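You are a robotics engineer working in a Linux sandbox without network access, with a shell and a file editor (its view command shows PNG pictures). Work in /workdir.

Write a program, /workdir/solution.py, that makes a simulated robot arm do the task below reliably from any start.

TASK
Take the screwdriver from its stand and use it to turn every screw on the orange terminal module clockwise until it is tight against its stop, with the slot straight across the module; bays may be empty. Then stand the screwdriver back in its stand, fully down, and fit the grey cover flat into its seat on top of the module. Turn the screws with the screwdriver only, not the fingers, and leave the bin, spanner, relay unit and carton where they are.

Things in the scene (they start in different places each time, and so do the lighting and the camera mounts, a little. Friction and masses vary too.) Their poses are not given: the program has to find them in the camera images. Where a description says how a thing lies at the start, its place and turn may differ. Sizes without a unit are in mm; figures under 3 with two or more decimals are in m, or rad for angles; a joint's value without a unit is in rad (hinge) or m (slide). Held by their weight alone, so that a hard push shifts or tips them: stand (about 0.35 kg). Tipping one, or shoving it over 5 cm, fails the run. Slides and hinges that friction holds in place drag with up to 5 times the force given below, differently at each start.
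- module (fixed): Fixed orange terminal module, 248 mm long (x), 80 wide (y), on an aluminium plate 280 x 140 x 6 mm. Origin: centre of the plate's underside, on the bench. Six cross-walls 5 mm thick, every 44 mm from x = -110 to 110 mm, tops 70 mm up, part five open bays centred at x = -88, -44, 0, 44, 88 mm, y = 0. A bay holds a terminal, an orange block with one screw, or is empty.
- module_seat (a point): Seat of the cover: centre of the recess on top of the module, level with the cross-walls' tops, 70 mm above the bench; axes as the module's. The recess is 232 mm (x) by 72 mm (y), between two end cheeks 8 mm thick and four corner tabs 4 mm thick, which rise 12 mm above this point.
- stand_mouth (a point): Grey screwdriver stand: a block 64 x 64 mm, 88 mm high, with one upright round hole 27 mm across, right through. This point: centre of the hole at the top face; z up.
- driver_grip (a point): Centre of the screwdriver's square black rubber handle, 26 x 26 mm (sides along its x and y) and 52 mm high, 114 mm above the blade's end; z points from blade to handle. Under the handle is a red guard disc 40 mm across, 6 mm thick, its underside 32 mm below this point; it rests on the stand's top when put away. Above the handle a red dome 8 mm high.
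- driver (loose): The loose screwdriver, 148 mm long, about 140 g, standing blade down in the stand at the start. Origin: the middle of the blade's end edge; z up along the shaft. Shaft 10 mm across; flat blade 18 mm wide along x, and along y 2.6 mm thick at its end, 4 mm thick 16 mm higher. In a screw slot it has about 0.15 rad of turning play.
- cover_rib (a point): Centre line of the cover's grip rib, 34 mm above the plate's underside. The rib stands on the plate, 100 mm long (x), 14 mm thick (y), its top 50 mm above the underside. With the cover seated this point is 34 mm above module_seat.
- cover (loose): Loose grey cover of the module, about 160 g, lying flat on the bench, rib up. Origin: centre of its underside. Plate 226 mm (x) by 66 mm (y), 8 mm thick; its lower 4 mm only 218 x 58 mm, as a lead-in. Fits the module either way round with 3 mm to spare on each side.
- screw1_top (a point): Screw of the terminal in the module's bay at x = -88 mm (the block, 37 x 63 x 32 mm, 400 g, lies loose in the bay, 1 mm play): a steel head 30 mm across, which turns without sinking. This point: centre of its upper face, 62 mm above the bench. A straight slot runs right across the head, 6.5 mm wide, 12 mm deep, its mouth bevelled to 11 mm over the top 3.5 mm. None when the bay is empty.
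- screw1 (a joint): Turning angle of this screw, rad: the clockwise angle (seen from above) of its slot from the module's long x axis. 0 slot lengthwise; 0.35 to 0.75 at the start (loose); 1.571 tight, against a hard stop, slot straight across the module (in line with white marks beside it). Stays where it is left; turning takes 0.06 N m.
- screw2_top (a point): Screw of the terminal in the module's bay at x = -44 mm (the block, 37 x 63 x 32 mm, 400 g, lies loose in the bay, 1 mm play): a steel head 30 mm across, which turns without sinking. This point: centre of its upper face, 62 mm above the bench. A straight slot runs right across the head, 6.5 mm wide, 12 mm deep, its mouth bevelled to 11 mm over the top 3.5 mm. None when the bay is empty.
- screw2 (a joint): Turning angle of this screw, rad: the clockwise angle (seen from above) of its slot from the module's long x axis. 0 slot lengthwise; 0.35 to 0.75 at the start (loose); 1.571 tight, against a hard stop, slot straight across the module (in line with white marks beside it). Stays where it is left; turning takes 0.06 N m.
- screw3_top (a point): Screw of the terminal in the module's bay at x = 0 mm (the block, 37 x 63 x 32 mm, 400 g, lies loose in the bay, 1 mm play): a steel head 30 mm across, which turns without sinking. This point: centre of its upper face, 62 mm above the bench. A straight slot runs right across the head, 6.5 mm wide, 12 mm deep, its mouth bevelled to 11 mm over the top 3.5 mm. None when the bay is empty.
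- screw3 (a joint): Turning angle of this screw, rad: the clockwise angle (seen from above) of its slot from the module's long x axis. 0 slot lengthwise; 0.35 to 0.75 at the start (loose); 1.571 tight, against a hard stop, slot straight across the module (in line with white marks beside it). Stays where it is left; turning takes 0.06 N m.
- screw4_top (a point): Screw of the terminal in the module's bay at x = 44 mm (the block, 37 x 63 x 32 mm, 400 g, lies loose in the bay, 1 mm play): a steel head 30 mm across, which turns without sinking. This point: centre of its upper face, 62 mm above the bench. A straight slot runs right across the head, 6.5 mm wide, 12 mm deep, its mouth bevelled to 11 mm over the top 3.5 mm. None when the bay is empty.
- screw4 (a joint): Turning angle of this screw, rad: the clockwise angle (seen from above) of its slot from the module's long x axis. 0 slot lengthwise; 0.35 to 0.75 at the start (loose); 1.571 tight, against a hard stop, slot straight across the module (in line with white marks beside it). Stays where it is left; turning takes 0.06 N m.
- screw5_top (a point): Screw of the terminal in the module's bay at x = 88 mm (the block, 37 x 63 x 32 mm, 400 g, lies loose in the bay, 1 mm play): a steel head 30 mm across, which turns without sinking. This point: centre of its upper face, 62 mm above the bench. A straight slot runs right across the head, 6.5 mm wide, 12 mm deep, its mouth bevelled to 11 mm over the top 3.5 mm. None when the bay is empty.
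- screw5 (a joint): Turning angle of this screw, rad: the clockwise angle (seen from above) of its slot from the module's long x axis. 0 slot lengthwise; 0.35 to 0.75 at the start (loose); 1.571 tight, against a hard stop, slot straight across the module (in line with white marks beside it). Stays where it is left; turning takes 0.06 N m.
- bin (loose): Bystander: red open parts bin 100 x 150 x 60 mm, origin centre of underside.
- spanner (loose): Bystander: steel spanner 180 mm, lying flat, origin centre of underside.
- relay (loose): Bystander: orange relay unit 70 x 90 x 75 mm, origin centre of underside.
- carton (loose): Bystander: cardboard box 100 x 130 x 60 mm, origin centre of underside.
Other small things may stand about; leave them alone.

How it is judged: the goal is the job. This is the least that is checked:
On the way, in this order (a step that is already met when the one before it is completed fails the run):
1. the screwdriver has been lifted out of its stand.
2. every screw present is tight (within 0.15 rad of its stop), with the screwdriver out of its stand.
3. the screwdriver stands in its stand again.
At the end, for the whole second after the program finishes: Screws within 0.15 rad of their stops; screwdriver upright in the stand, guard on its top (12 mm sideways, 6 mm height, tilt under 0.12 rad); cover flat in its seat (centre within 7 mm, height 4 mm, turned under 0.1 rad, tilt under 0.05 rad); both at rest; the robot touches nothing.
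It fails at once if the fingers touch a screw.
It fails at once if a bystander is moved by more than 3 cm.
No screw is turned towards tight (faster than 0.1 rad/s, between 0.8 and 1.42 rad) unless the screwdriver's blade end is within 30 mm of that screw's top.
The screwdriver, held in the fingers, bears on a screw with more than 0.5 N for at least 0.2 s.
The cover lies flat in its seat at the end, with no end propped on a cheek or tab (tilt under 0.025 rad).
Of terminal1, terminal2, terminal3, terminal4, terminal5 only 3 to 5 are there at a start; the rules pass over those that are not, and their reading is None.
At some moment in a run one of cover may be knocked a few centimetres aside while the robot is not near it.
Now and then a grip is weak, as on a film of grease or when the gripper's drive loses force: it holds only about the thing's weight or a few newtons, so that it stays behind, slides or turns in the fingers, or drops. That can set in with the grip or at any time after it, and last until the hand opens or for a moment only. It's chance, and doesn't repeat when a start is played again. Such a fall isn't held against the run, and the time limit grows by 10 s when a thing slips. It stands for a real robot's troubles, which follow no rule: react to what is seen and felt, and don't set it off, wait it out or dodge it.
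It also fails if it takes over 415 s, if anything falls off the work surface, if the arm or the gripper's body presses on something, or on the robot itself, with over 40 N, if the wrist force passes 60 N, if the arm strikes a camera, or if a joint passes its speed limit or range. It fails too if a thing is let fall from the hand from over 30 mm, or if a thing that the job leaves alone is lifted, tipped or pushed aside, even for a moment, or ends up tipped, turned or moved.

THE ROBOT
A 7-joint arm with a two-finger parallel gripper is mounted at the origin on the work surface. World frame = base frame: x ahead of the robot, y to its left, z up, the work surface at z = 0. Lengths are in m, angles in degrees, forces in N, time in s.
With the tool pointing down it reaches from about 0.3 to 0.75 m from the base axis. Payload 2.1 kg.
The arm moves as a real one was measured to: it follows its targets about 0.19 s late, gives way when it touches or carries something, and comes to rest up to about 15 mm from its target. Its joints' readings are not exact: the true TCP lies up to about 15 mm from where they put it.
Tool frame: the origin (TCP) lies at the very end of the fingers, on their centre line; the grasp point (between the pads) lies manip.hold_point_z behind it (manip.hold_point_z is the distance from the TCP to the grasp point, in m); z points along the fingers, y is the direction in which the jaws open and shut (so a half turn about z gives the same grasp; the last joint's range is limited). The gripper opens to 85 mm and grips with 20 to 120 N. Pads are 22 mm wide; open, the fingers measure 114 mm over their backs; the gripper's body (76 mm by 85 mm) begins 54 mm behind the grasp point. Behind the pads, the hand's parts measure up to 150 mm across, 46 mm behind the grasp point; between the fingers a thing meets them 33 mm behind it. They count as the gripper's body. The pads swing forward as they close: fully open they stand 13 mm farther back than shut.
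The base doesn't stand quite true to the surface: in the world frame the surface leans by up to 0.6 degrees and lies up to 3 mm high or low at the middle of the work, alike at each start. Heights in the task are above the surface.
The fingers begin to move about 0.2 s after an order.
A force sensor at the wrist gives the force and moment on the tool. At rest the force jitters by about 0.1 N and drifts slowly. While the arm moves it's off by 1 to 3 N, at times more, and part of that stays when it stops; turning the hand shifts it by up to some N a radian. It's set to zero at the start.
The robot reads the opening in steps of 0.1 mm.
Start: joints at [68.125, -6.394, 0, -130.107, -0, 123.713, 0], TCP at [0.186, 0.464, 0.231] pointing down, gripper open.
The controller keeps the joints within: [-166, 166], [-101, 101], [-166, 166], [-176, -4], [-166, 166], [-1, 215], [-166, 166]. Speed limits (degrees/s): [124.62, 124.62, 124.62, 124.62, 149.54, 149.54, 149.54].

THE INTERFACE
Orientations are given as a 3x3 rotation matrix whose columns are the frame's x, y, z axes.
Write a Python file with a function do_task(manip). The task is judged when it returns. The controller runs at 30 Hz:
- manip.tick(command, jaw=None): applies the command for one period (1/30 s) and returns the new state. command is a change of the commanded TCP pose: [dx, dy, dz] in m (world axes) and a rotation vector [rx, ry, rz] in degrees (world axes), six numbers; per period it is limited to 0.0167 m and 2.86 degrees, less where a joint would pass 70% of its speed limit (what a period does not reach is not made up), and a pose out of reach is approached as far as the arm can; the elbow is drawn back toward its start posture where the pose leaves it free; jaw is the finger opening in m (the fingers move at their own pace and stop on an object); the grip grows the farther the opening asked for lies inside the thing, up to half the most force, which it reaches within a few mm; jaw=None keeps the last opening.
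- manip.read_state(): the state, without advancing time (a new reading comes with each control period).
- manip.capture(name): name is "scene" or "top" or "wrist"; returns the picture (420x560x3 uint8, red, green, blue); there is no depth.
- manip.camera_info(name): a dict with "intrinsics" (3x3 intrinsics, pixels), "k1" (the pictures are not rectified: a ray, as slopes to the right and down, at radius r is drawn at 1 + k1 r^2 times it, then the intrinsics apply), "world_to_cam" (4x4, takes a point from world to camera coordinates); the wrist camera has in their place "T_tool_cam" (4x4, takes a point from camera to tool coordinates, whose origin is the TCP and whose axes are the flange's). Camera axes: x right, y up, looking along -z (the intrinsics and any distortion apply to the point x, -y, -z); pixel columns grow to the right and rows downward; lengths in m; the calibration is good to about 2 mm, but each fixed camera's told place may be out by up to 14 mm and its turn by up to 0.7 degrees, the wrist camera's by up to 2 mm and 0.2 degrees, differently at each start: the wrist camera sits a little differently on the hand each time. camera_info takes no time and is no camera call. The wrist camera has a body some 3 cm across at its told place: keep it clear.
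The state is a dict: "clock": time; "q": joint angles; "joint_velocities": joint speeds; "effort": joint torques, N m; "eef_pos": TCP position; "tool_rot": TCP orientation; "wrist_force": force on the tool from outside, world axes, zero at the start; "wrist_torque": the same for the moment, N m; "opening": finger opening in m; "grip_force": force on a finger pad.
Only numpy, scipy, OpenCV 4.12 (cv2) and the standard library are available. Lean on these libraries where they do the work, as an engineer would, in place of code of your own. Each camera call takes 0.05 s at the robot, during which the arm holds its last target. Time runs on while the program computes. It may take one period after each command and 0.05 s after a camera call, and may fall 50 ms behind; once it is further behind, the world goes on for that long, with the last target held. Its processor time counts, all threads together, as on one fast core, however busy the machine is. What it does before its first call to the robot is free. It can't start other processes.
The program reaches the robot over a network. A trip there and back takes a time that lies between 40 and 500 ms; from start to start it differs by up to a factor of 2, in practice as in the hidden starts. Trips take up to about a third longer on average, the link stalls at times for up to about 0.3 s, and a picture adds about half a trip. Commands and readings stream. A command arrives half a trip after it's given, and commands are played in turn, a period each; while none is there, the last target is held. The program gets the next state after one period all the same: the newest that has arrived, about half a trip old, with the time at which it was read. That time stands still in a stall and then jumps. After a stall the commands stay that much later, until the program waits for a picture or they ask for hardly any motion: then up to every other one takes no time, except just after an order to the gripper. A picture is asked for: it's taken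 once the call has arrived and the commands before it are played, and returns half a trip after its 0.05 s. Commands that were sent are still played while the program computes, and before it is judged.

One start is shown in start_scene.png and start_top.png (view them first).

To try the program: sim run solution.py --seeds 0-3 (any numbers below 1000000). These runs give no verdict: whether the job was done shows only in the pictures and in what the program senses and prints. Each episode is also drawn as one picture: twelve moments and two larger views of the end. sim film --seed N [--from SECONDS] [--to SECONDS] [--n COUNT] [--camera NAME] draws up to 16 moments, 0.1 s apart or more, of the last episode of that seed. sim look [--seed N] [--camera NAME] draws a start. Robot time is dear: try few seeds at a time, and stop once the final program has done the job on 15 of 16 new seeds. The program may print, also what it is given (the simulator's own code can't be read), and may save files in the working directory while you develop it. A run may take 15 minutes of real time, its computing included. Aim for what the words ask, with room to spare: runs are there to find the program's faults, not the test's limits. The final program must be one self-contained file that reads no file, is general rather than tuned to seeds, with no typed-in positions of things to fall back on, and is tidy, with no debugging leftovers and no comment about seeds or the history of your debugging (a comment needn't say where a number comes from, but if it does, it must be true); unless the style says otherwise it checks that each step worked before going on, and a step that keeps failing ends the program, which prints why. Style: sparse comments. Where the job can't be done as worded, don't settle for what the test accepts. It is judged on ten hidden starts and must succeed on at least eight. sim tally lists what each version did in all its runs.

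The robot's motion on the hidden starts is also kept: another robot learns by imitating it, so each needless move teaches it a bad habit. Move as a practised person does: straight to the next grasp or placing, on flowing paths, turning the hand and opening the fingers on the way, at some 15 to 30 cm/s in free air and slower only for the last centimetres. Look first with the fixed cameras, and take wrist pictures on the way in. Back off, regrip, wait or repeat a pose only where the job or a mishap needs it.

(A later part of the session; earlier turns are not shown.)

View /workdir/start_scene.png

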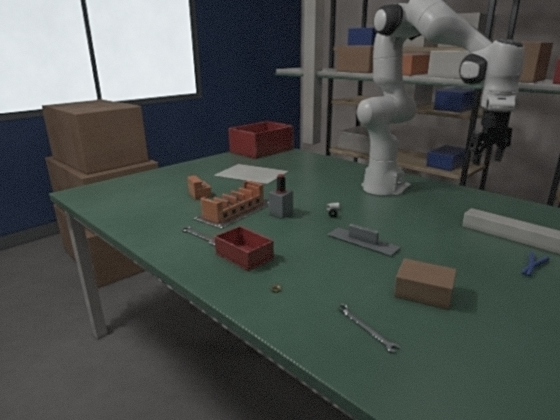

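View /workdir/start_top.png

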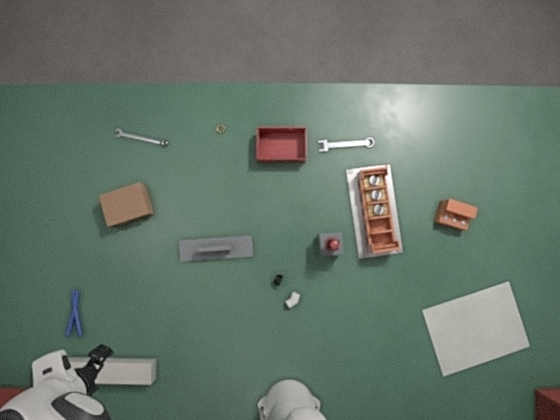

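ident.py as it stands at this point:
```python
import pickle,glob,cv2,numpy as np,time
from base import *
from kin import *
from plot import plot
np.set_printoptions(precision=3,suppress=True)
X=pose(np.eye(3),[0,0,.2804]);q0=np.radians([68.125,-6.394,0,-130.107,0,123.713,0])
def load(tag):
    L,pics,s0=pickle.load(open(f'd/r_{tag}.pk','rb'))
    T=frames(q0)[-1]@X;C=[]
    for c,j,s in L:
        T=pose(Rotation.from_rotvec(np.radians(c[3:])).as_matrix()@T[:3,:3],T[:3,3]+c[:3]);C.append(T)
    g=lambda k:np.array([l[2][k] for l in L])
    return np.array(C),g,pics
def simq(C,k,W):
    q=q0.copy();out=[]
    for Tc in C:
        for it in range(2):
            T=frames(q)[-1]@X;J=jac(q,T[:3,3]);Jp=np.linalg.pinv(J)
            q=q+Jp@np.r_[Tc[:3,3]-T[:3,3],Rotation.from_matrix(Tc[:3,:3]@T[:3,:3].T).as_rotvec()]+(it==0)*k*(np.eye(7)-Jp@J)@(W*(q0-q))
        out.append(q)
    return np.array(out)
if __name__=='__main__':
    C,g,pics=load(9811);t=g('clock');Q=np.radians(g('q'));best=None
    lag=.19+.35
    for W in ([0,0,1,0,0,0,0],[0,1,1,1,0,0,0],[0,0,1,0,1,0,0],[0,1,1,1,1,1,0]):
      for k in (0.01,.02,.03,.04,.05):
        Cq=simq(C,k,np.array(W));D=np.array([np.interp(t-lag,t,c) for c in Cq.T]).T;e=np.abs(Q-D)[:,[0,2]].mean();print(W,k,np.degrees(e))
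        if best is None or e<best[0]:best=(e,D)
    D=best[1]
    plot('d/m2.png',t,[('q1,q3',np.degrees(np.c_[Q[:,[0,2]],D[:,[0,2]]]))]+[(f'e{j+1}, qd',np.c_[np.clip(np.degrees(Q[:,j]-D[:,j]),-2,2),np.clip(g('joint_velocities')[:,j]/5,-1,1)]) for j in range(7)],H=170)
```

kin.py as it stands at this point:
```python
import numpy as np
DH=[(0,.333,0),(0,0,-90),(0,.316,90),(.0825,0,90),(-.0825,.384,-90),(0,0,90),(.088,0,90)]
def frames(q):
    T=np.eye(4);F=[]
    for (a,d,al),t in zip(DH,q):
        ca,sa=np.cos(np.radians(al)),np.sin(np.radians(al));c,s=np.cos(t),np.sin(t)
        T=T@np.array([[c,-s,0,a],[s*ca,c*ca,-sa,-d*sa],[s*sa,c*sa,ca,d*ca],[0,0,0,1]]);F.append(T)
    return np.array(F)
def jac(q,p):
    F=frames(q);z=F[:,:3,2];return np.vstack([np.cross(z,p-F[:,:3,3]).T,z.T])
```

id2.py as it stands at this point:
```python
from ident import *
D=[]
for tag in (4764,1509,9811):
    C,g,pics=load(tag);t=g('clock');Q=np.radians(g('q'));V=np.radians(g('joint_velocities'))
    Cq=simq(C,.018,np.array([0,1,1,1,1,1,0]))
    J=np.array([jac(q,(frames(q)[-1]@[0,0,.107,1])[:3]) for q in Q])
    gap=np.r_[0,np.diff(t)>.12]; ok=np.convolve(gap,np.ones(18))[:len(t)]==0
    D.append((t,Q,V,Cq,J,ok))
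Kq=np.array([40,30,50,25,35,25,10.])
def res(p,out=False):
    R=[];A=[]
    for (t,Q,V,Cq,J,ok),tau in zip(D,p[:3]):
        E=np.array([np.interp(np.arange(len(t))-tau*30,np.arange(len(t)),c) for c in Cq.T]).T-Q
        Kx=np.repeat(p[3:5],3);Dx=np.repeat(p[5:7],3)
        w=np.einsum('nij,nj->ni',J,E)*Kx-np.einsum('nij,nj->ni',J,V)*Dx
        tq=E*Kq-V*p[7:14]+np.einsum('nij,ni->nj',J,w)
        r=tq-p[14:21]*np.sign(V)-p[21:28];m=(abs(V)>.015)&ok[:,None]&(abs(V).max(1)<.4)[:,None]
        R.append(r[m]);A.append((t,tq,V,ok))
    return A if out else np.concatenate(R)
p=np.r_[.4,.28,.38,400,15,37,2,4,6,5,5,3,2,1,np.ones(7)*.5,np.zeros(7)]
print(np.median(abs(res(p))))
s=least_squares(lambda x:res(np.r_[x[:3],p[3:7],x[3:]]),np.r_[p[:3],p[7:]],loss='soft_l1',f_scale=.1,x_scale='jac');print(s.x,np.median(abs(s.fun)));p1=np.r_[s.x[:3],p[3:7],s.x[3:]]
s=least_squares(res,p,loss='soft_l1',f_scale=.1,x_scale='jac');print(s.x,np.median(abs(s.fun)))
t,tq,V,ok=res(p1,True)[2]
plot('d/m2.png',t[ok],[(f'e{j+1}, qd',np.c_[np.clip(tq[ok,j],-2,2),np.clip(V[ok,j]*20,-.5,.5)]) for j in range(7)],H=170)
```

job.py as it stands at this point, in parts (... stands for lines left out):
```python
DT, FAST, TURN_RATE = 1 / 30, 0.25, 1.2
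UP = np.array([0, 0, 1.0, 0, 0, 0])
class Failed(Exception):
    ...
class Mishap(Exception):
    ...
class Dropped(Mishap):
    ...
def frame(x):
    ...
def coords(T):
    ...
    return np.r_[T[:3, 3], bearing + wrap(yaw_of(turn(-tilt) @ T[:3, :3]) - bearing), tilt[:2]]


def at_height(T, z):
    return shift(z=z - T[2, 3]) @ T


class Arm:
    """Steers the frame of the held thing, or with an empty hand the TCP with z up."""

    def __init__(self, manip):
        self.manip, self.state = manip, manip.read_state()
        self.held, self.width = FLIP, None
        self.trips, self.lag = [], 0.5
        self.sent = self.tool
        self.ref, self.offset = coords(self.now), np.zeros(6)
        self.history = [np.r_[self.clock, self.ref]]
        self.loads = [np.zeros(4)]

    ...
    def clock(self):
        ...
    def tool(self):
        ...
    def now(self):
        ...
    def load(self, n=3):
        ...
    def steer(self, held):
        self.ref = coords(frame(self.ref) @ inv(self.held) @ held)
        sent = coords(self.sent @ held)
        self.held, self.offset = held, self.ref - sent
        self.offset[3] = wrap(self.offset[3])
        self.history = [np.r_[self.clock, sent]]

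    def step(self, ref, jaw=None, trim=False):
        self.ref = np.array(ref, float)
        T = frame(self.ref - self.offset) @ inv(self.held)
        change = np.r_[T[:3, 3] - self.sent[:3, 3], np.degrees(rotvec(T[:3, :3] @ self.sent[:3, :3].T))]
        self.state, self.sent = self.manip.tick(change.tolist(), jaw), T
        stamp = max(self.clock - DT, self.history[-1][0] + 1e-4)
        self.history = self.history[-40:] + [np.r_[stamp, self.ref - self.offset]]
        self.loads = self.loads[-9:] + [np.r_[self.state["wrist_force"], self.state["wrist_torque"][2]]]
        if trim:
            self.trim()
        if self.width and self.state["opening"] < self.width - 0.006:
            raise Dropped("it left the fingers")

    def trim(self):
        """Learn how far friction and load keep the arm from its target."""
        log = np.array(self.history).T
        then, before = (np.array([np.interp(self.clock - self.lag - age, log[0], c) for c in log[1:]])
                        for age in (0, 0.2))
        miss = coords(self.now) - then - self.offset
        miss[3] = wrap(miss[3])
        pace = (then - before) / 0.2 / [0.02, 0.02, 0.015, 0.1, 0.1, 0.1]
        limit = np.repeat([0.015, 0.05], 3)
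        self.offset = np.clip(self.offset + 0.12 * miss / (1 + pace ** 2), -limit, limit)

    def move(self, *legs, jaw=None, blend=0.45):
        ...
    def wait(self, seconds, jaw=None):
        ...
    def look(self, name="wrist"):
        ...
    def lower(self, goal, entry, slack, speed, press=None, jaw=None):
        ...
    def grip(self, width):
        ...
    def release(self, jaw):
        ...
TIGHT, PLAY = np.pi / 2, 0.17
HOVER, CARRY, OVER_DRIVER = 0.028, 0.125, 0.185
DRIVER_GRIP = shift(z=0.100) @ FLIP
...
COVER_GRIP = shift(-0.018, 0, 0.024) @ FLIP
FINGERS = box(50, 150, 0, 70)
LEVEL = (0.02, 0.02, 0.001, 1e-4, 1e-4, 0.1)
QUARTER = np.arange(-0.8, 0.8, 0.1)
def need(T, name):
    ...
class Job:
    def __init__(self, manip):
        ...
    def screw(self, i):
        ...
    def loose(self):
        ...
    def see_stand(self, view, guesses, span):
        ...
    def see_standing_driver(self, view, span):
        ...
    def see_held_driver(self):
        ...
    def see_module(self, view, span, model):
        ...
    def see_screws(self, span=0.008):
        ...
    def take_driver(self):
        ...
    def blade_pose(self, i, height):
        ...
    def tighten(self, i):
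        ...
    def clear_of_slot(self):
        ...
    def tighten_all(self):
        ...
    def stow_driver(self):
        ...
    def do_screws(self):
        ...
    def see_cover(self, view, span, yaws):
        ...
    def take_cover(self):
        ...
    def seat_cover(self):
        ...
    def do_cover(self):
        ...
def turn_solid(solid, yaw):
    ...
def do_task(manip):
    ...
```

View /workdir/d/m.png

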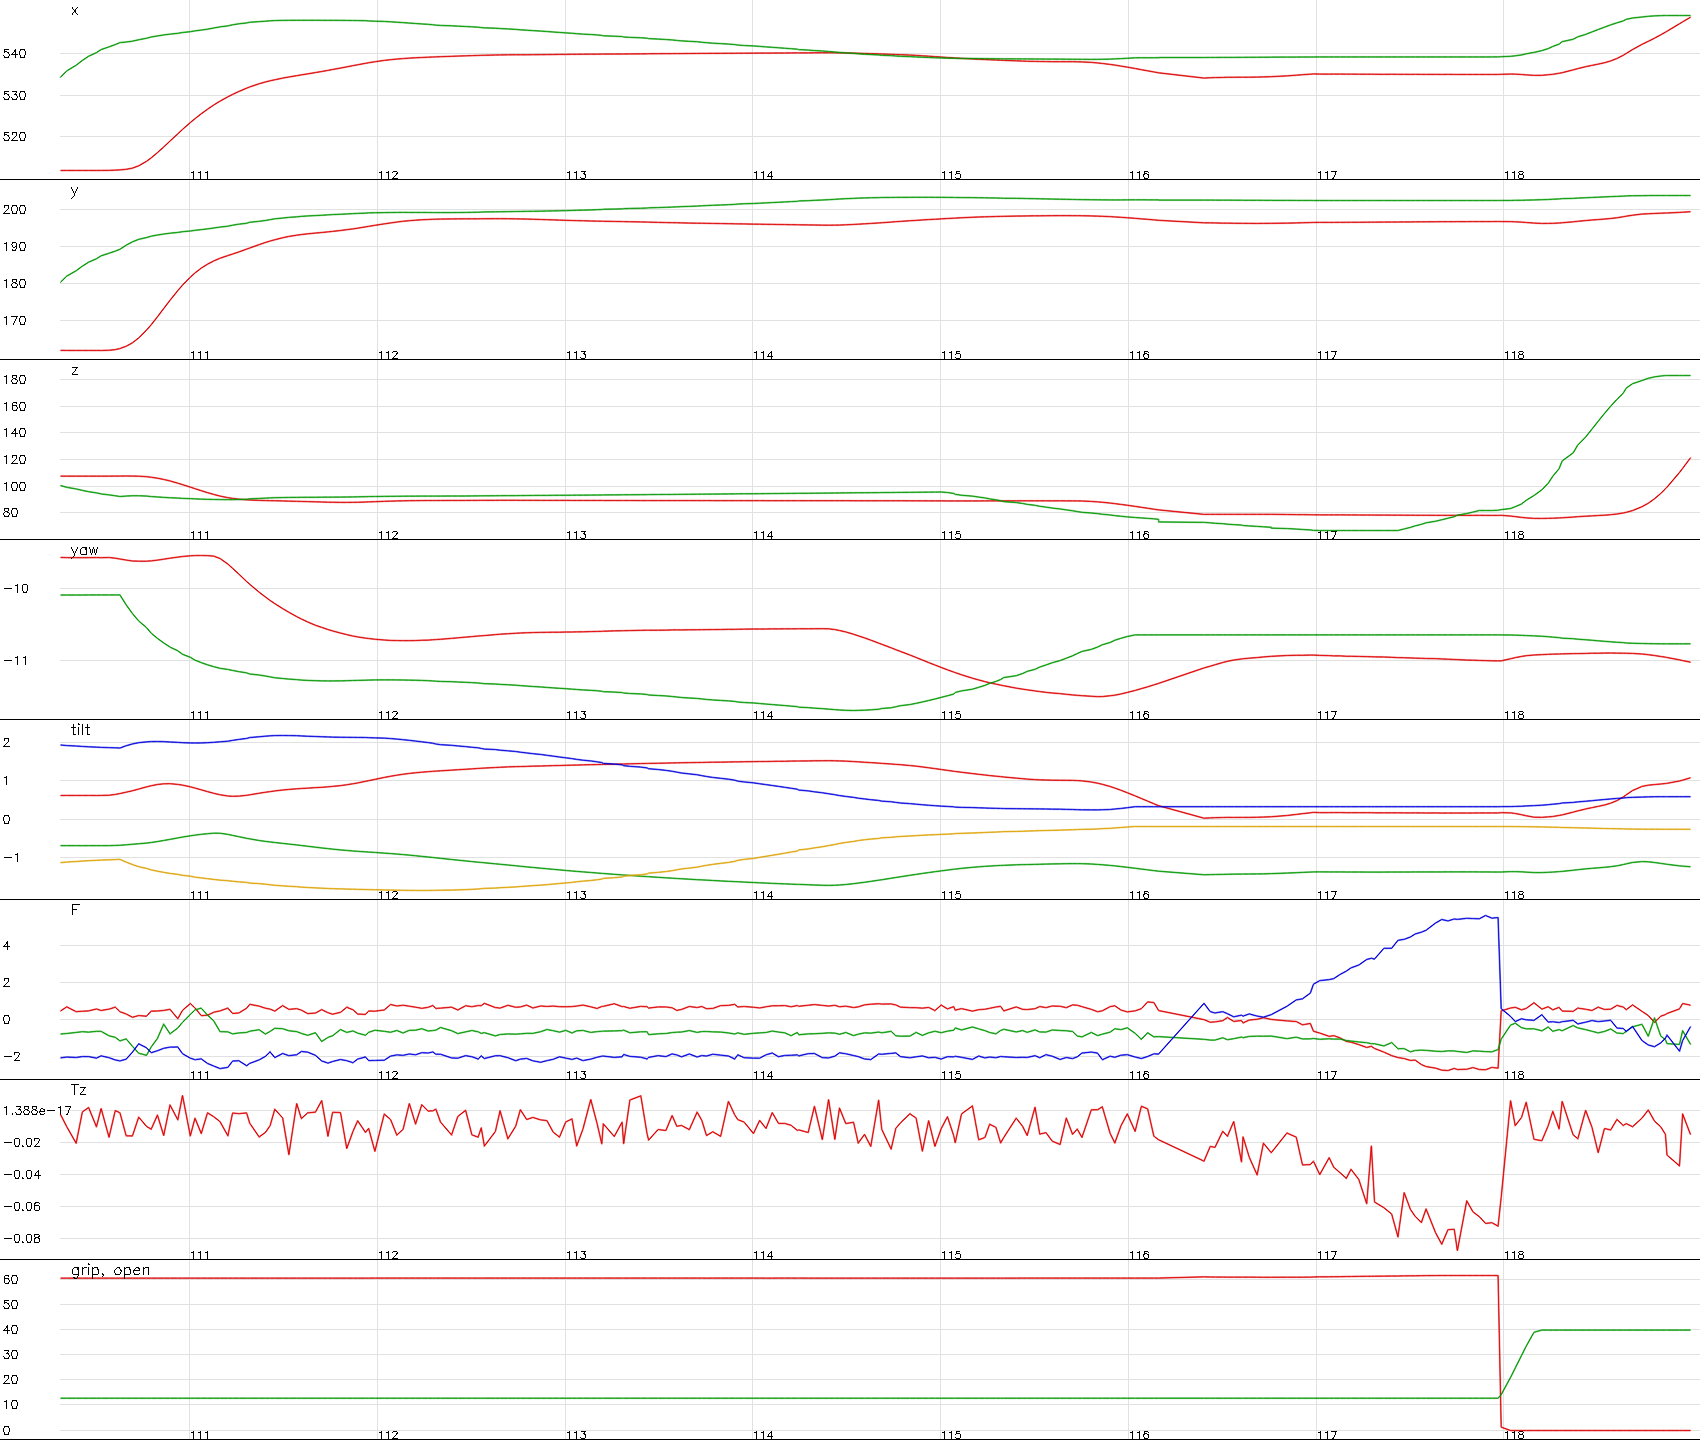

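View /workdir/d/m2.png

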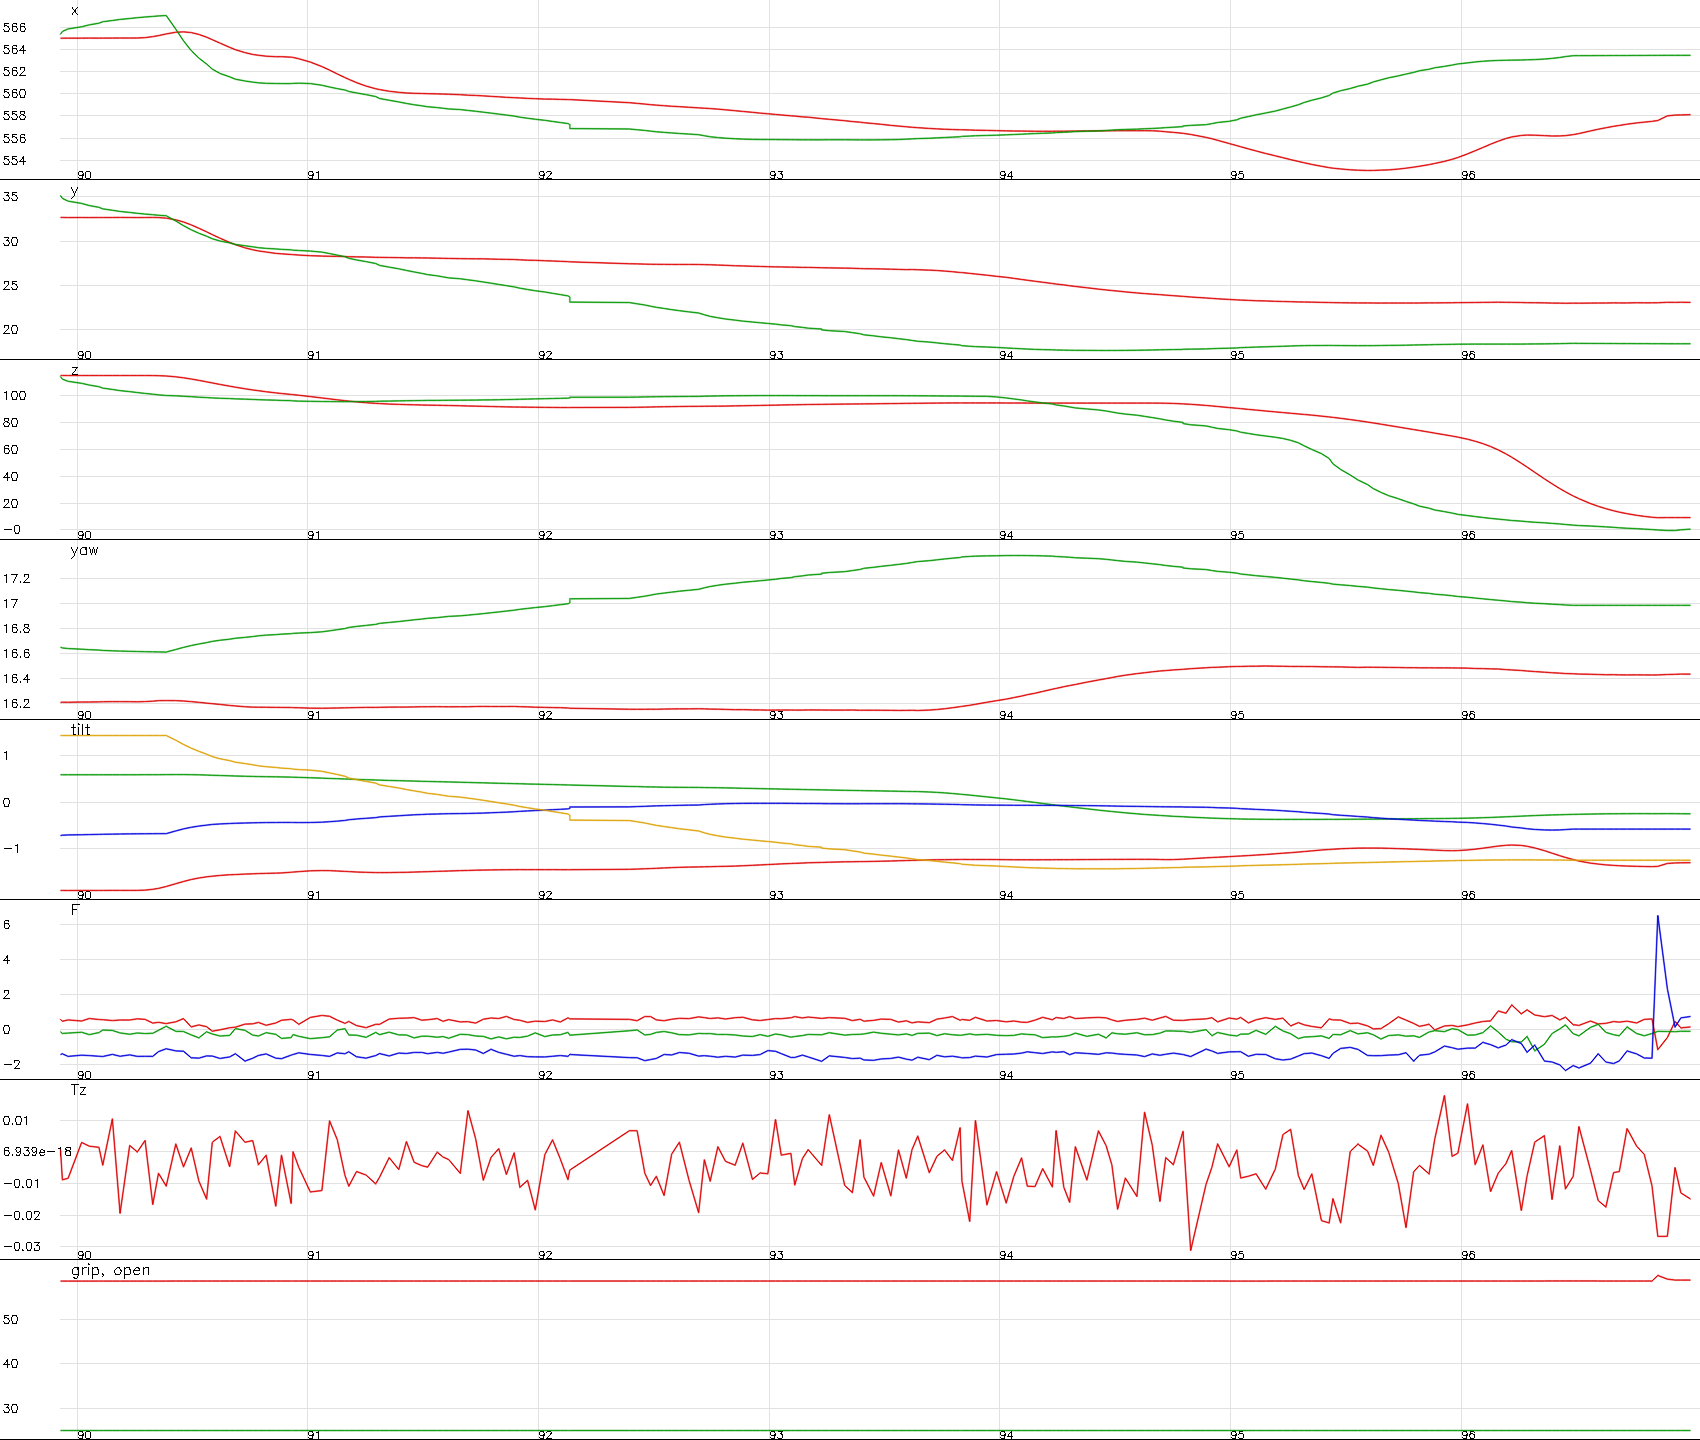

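```bash
cd /workdir; cat > id3.py <<'E'
from ident import *
import sys
def prep(tag):
    C,g,pics=load(tag);t=g('clock');Q=np.radians(g('q'))
    trip=pics[0][3]['clock']-.05
    Cq=simq(C,.018,np.array([0,1,1,1,1,1,0]))
    tc=t+trip
    for i in range(1,len(t)): tc[i]=max(tc[i],tc[i-1]+1/36)
    T=np.arange(t[0],t[-1],1/30);I=lambda tt,Y:np.array([np.interp(T,tt,c) for c in Y.T]).T
    cq=Cq[np.clip(np.searchsorted(tc,T+.017)-1,0,None)];q=I(t,Q)
    fr=[frames(x)[-1] for x in q]
    Jf=np.array([jac(x,(f@[0,0,.107,1])[:3]) for x,f in zip(q,fr)]);Jt=np.array([jac(x,(f@[0,0,.33,1])[:3]) for x,f in zip(q,fr)])
    F=I(t,g('wrist_force'));held=I(t,g('grip_force')[:,None])[:,0]>5
    con=np.convolve((F[:,2]>np.where(held,.3,2.5))|(np.linalg.norm(F[:,:2],axis=1)>3.2),np.ones(25))[:len(T)]>0
    near=np.abs(T[:,None]-t[None]).min(1)<.03
    sp=np.linalg.norm(np.einsum('nij,nj->ni',Jt,np.gradient(q,axis=0)*30)*[1,1,1,.15,.15,.15],axis=1)
    return dict(T=T,cq=cq,q=q,Jf=Jf,Jt=Jt,w=near*~con/(1+(sp/.05)**2),held=held,con=con,sp=sp)
def simulate(d,P):
    B=len(P);Kq,Dq,f=P[:,:7],P[:,7:14],P[:,14:21];Kx=np.repeat(P[:,21:23],3,1);Dx=np.repeat(P[:,23:25],3,1)
    q=np.tile(d['q'][0],(B,1));v=q*0;out=[];dt=1/30;e7=np.eye(7)
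    for n in range(len(d['T'])):
        J=d['Jf'][n];K=Kq[:,:,None]*e7+(J.T*Kx[:,None])@J;A=Dq[:,:,None]*e7+(J.T*Dx[:,None])@J+K*dt
        b=(K@(d['cq'][n]-q)[...,None])[...,0]-d['held'][n]*P[:,25:26]*d['Jt'][n][2]
        for it in range(5):
            for j in range(7):
                r=b[:,j]-(A[:,j]*v).sum(1)+A[:,j,j]*v[:,j];v[:,j]=(r-np.clip(r,-f[:,j],f[:,j]))/A[:,j,j]
        q=q+v*dt
        if d['con'][n]: q=q+(d['q'][n]-q)@(np.linalg.pinv(J)@J)
        out.append(q)
    return np.einsum('nij,nbj->bni',d['Jt'],np.array(out)-d['q'][:,None])*[1e3,1e3,1e3,100,100,100]
if __name__=='__main__':
    from multiprocessing import Pool
    D=[prep(t) for t in (4764,1509,9811)]
    p0=np.r_[40,30,50,25,35,25,10,4,6,5,5,3,2,1,.5,.6,.5,.8,.7,.5,.3,400,15,37,2,1.4]
    pool=Pool(3)
    def R(Xs):
        o=pool.starmap(simulate,[(d,p0*np.exp(Xs)) for d in D])
        return np.hstack([(r*d['w'][:,None]).reshape(len(Xs),-1) for r,d in zip(o,D)]+[Xs*4])
    def jacf(x):
        r=R(np.vstack([x,x+np.eye(26)*.03]));return ((r[1:]-r[0])/.03).T
    x=np.zeros(26);s=least_squares(lambda x:R(x[None])[0],x,jacf,loss='soft_l1',f_scale=1,max_nfev=14)
    p=p0*np.exp(s.x);print(p.round(2).tolist());np.save('d/arm.npy',p)
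    for d in D:
        r=simulate(d,p[None])[0];k=d['w']>.5;e=np.einsum('nij,nj->ni',d['Jt'],d['cq']-d['q'])*[1e3,1e3,1e3,100,100,100]
        print(np.median(abs(r[k]),0),np.percentile(abs(r[k]),90,axis=0),'raw',np.median(abs(e[k]),0))
    d=D[0];r=simulate(d,p[None])[0];e=np.einsum('nij,nj->ni',d['Jt'],d['q']-d['cq'])*[1e3,1e3,1e3,100,100,100]
    plot('d/m2.png',d['T'],[(str(j),np.clip(np.c_[e[:,j],e[:,j]+r[:,j]],-12,12)) for j in range(6)])
E
time python3 id3.py
```

View /workdir/d/m2.png

```text
[6.45, 16.15, 32.92, 11.11, 32.44, 21.11, 6.34, 1.95, 5.15, 5.45, 2.22, 3.06, 3.46, 1.36, 0.17, 0.55, 0.11, 0.52, 1.02, 0.48, 0.22, 306.16, 9.28, 63.59, 2.02, 1.55]
[0.596 0.674 0.902 0.154 0.137 0.301] [2.072 1.663 3.02  0.342 0.35  0.547] raw [3.066 4.008 3.906 1.507 1.282 1.216]
[0.684 0.657 0.913 0.127 0.174 0.288] [2.325 1.475 3.048 0.289 0.352 0.647] raw [3.917 3.747 3.487 0.968 1.21  1.521]
[0.886 0.629 1.091 0.317 0.161 0.264] [2.332 2.292 3.583 0.614 0.56  0.833] raw [5.526 3.138 2.838 1.166 1.342 1.32 ]

real	0m49.897s
user	1m36.485s
sys	0m0.895s
```

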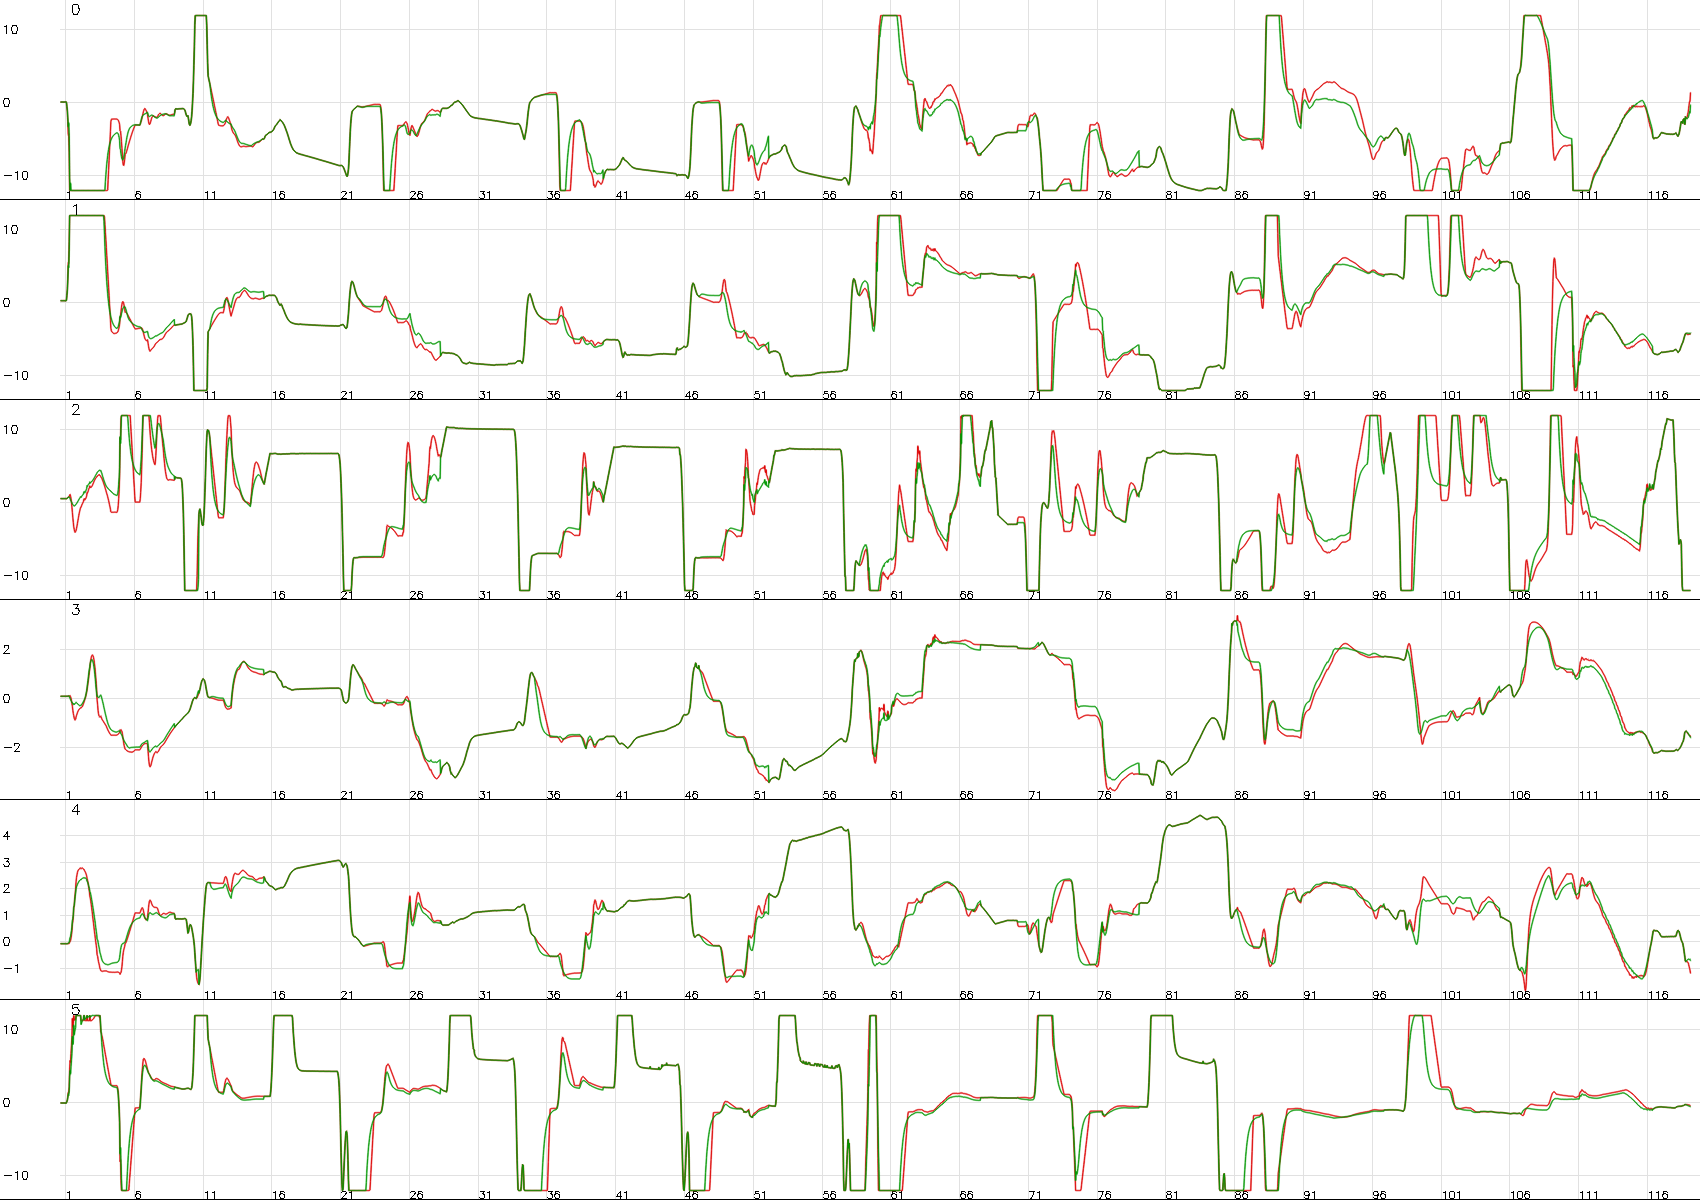

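```bash
cd /workdir; for dl in 0.05 0.09; do sed -e "s/tc=t+trip$/tc=t+trip+$dl/; s/range(5)/range(8)/; s#d/arm.npy#d/arm$dl.npy#; s/max_nfev=14/max_nfev=20/" id3.py > id4.py; python3 id4.py; done
```

```text
[7.97, 17.25, 28.04, 11.79, 29.42, 20.88, 6.01, 3.21, 5.52, 4.79, 2.75, 2.32, 2.47, 1.07, 0.18, 0.53, 0.08, 0.52, 0.93, 0.46, 0.21, 289.7, 8.66, 43.74, 1.61, 1.45]
[0.57  0.68  0.801 0.134 0.098 0.28 ] [1.902 1.638 2.634 0.341 0.296 0.431] raw [3.025 3.948 3.72  1.48  1.258 1.202]
[0.669 0.599 0.82  0.123 0.18  0.27 ] [2.1   1.221 2.737 0.288 0.328 0.529] raw [3.789 3.686 2.97  0.928 1.216 1.495]
[0.835 0.555 0.876 0.297 0.176 0.26 ] [1.934 2.138 3.189 0.536 0.534 0.44 ] raw [5.401 2.787 2.645 1.153 1.264 1.319]
[4.1, 19.58, 30.32, 12.84, 34.82, 22.41, 6.79, 2.48, 5.93, 4.85, 2.78, 2.86, 1.82, 1.08, 0.17, 0.6, 0.09, 0.59, 1.08, 0.51, 0.25, 324.57, 10.03, 36.87, 1.57, 1.63]
[0.526 0.672 0.737 0.116 0.081 0.268] [1.749 1.407 2.455 0.301 0.27  0.397] raw [3.024 3.903 3.262 1.473 1.245 1.188]
[0.644 0.533 0.776 0.125 0.174 0.276] [2.032 1.114 2.368 0.267 0.3   0.48 ] raw [3.664 3.69  2.5   0.911 1.225 1.478]
[0.868 0.603 0.768 0.289 0.168 0.256] [1.791 2.021 2.785 0.522 0.521 0.375] raw [5.164 2.775 2.574 1.12  1.209 1.302]
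```

```bash
cd /workdir; python3 - <<'E'
s=open('job.py').read()
s=s.replace('''class Arm:
    """Steers''','''class Friction:
    """Predicts how far the joints' dry friction keeps the softly held arm behind its target."""

    LINKS = [(0, 0.333, 0), (0, 0, -90), (0, 0.316, 90), (0.0825, 0, 90), (-0.0825, 0.384, -90),
             (0, 0, 90), (0.088, 0.107, 90)]
    # Stiffnesses and friction torques fitted to logged motion.
    JOINT_K, FLANGE_K = np.diag([8.0, 19, 29, 13, 34, 22, 7]), np.diag([320.0] * 3 + [10.0] * 3)
    TORQUE = np.array([0.18, 0.6, 0.09, 0.59, 1.05, 0.5, 0.24])
    ELBOW_PULL = 0.018 * np.array([0, 1, 1, 1, 1, 1, 0])

    def __init__(self, q):
        self.home, self.side = np.radians(q), np.zeros(7)

    def jacobians(self, q, reach):
        """At the flange, and at a point given from the flange in its axes."""
        T, axes, origins = np.eye(4), [], []
        for (a, d, twist), angle in zip(self.LINKS, q):
            T = T @ pose(turn([np.radians(twist), 0, 0]), [a, 0, 0]) @ shift(z=d, yaw=angle)
            axes.append(T[:3, 2])
            origins.append(T[:3, 3])
        return [np.c_[np.cross(axes, p - np.array(origins)), axes].T for p in (T[:3, 3], apply(T, reach))]

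    def lead(self, q, point, motion):
        """Twist to add to the target of a tool point that is to make this motion."""
        q = np.radians(q)
        flange, J = self.jacobians(q, point + [0, 0, 0.1734])
        drift = self.ELBOW_PULL * (self.home - q)
        dq = drift + np.linalg.pinv(J) @ (motion - J @ drift)
        self.side = np.clip(self.side + np.clip(dq / EPS, -RATE, RATE), -1, 1)
        return J @ np.linalg.solve(self.JOINT_K + flange.T @ self.FLANGE_K @ flange, GAIN * self.TORQUE * self.side)


EPS, RATE, GAIN, TRIM = 0.001, 0.4, 0.9, 0.1


class Arm:
    """Steers''')
s=s.replace("        self.sent = self.tool\n","        self.sent = self.aim = self.tool\n        self.friction = Friction(self.state[\"q\"])\n")
s=s.replace("sent = coords(self.sent @ held)","sent = coords(self.aim @ held)")
s=s.replace('''        T = frame(self.ref - self.offset) @ inv(self.held)
''','''        was, T = self.aim @ self.held, frame(self.ref - self.offset)
        motion = np.r_[(T - was)[:3, 3], rotvec(T[:3, :3] @ was[:3, :3].T)]
        lead = self.friction.lead(self.state["q"], self.held[:3, 3], motion)
        self.aim = T @ inv(self.held)
        T = pose(turn(lead[3:]) @ T[:3, :3], T[:3, 3] + lead[:3]) @ inv(self.held)
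''').replace("0.12 * miss","TRIM * miss")
open('job.py','w').write(s)
E
cat > fake.py <<'E'
import numpy as np,sys
src=open('vis.py').read()+open('job.py').read()
exec(src)
from kin import frames,jac
X=shift(z=.2804);q0=np.radians([68.125,-6.394,0,-130.107,0,123.713,0])
class Fake:
    def __init__(s,seed):
        r=np.random.default_rng(seed);s.p=np.load('d/arm0.09.npy');s.p[0]=8;s.p[14:21]*=np.exp(r.normal(0,.15,7));s.trip=r.uniform(.24,.42)
        s.q=q0.copy();s.qc=q0.copy();s.v=np.zeros(7);s.T=frames(q0)[-1]@X;s.n=0;s.queue=[q0]*int(round((s.trip+.09)*30));s.w=0;s.log=[]
    def read_state(s):
        T=frames(s.q)[-1]@X
        return dict(clock=s.n/30,q=np.degrees(s.q),eef_pos=T[:3,3],tool_rot=T[:3,:3],wrist_force=np.zeros(3),wrist_torque=np.zeros(3),opening=.026,grip_force=60)
    def adv(s):
        s.queue.append(s.qc);qc=s.queue.pop(0);p=s.p;f=frames(s.q)[-1];J=jac(s.q,(f@[0,0,.107,1])[:3])
        K=np.diag(p[:7])+(J.T*np.repeat(p[21:23],3))@J;A=np.diag(p[7:14])+(J.T*np.repeat(p[23:25],3))@J+K/30;b=K@(qc-s.q)-s.w*jac(s.q,(f@[0,0,.3,1])[:3])[2];v=s.v
        for it in range(8):
            for j in range(7):
                r=b[j]-A[j]@v+A[j,j]*v[j];v[j]=(r-min(max(r,-p[14+j]),p[14+j]))/A[j,j]
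        s.q=s.q+v/30;s.n+=1;s.log.append(s.read_state())
    def tick(s,c,jaw=None):
        s.T=pose(turn(np.radians(c[3:]))@s.T[:3,:3],s.T[:3,3]+c[:3]);q=s.qc
        for it in range(2):
            T=frames(q)[-1]@X;J=jac(q,T[:3,3]);Jp=np.linalg.pinv(J)
            q=q+Jp@np.r_[(s.T-T)[:3,3],rotvec(s.T[:3,:3]@T[:3,:3].T)]+(it==0)*.018*(np.eye(7)-Jp@J)@(np.array([0,1,1,1,1,1,0])*(q0-q))
        s.qc=q;s.adv();return s.read_state()
    def pause(s):
        for i in range(int((.15+1.5*s.trip)*30)): s.adv()
def trial(a):
    seed,par=a;globals().update(par)
    m=Fake(seed);r=np.random.default_rng(seed+99);arm=Arm(m);arm.lag=m.trip+.19+par.get('XL',0);side=r.choice([-1,1]);out=[]
    M=shift(r.uniform(.43,.6),side*r.uniform(.15,.3),0,r.uniform(-.2,.2));S=shift(r.uniform(.55,.69),r.uniform(-.1,.1),.006,r.uniform(-.4,.4))
    arm.move((at_height(S,.2),.25));arm.steer(inv(DRIVER_GRIP));m.w=1.5
    def low(goal,entry,slack,sp,kind):
        arm.wait(.2);m.pause();goal=goal@shift(*r.normal(0,.0015,2));n=len(m.log);arm.lower(goal,entry,slack,sp,press=2.5)
        E=np.array([coords(inv(goal)@pose(s['tool_rot'],s['eef_pos'])@arm.held) for s in m.log[n:]]);k=np.argmax(E[:,2]<entry);k2=np.argmax(E[:,2]<entry-.006)
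        out.append((kind,k/30,*abs(E[k:k2+1,:2]).max(0)*1e3,np.degrees(abs(wrap(E[k:k2+1,3])).max())))
    for i,x in enumerate(BAYS[:3]):
        g=M@shift(x,0,.05,-r.uniform(.35,.75))
        arm.move((at_height(frame(arm.ref),.09 if i else .14),.1),(g@shift(z=.04),.15),blend=.3);low(g,.012,(.003,.0015,.06),.06,0);arm.move((g@shift(yaw=-1.2),.1))
    arm.move((at_height(frame(arm.ref),.125),.18),(S@shift(z=.122),.25),(S@shift(z=.11),.1));low(S,.082,(.002,.002,.2),.12,1)
    arm.move((S@shift(z=.1),.2));arm.steer(inv(COVER_GRIP));arm.move((shift(.55,-side*.25,.18),.3))
    vp=M@shift(-.02,-.03*side,.112);arm.move((at_height(vp,.185),.25),(vp,.15));low(M@shift(z=.07),.013,(.0012,.0012,.007),.06,2)
    return out
if __name__=='__main__':
    from multiprocessing import Pool
    np.set_printoptions(precision=1,suppress=True,linewidth=200)
    for par in eval(sys.argv[1]):
        with Pool(4) as P: O=np.vstack(P.map(trial,[(s,par) for s in range(12)]))
        print(par,*[f"| {O[O[:,0]==k,1:].mean(0)} {O[O[:,0]==k,1:].max(0)}" for k in range(3)])
E
export OMP_NUM_THREADS=1 OPENBLAS_NUM_THREADS=1; time python3 fake.py "[dict(GAIN=0),dict(GAIN=.7),dict(GAIN=.9),dict(GAIN=.9,EPS=.0004),dict(GAIN=.9,EPS=.003),dict(GAIN=.9,TRIM=.05),dict(GAIN=.9,XL=.08)]"
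```

```text
{'GAIN': 0} | [2.  2.  1.9 0.1] [4.  6.  5.6 0.5] | [2.6 2.8 0.7 0.1] [4.  4.5 1.1 0.5] | [2.4 2.5 0.6 0.1] [2.7 3.1 1.3 0.2]
{'GAIN': 0.7} | [1.6 0.6 0.6 0.1] [2.3 1.7 2.7 0.4] | [1.6 2.8 0.6 0.3] [2.3 4.2 1.7 0.7] | [2.  2.  1.2 0. ] [2.4 2.5 1.8 0.1]
{'GAIN': 0.9} | [1.5 0.5 0.6 0.1] [2.2 1.3 2.  0.5] | [1.5 2.4 0.6 0.4] [1.7 4.1 2.2 0.9] | [1.9 1.6 1.6 0.1] [2.2 2.  2.6 0.3]
{'GAIN': 0.9, 'EPS': 0.0004} | [1.5 0.5 0.6 0.2] [2.2 1.4 2.  0.7] | [1.5 2.8 0.7 0.4] [1.6 5.2 2.  0.9] | [1.9 1.6 1.5 0.1] [2.2 2.2 1.9 0.2]
{'GAIN': 0.9, 'EPS': 0.003} | [1.5 0.5 0.6 0.1] [2.2 1.3 2.7 0.4] | [1.5 2.  0.8 0.2] [1.8 4.  2.5 0.5] | [1.9 1.9 1.5 0. ] [2.2 2.2 1.8 0.2]
{'GAIN': 0.9, 'TRIM': 0.05} | [1.5 0.5 0.6 0.1] [2.5 1.2 1.7 0.4] | [1.6 2.  0.5 0.3] [2.  4.5 1.9 0.8] | [2.  1.3 1.1 0.1] [2.3 1.8 2.4 0.3]
{'GAIN': 0.9, 'XL': 0.08} | [1.6 0.4 0.5 0.1] [2.5 1.4 2.3 0.4] | [1.6 2.3 0.6 0.3] [1.8 4.  2.2 0.9] | [2.1 0.9 0.6 0.1] [2.4 1.4 1.8 0.4]

real	0m50.991s
user	3m14.611s
sys	0m0.488s
```

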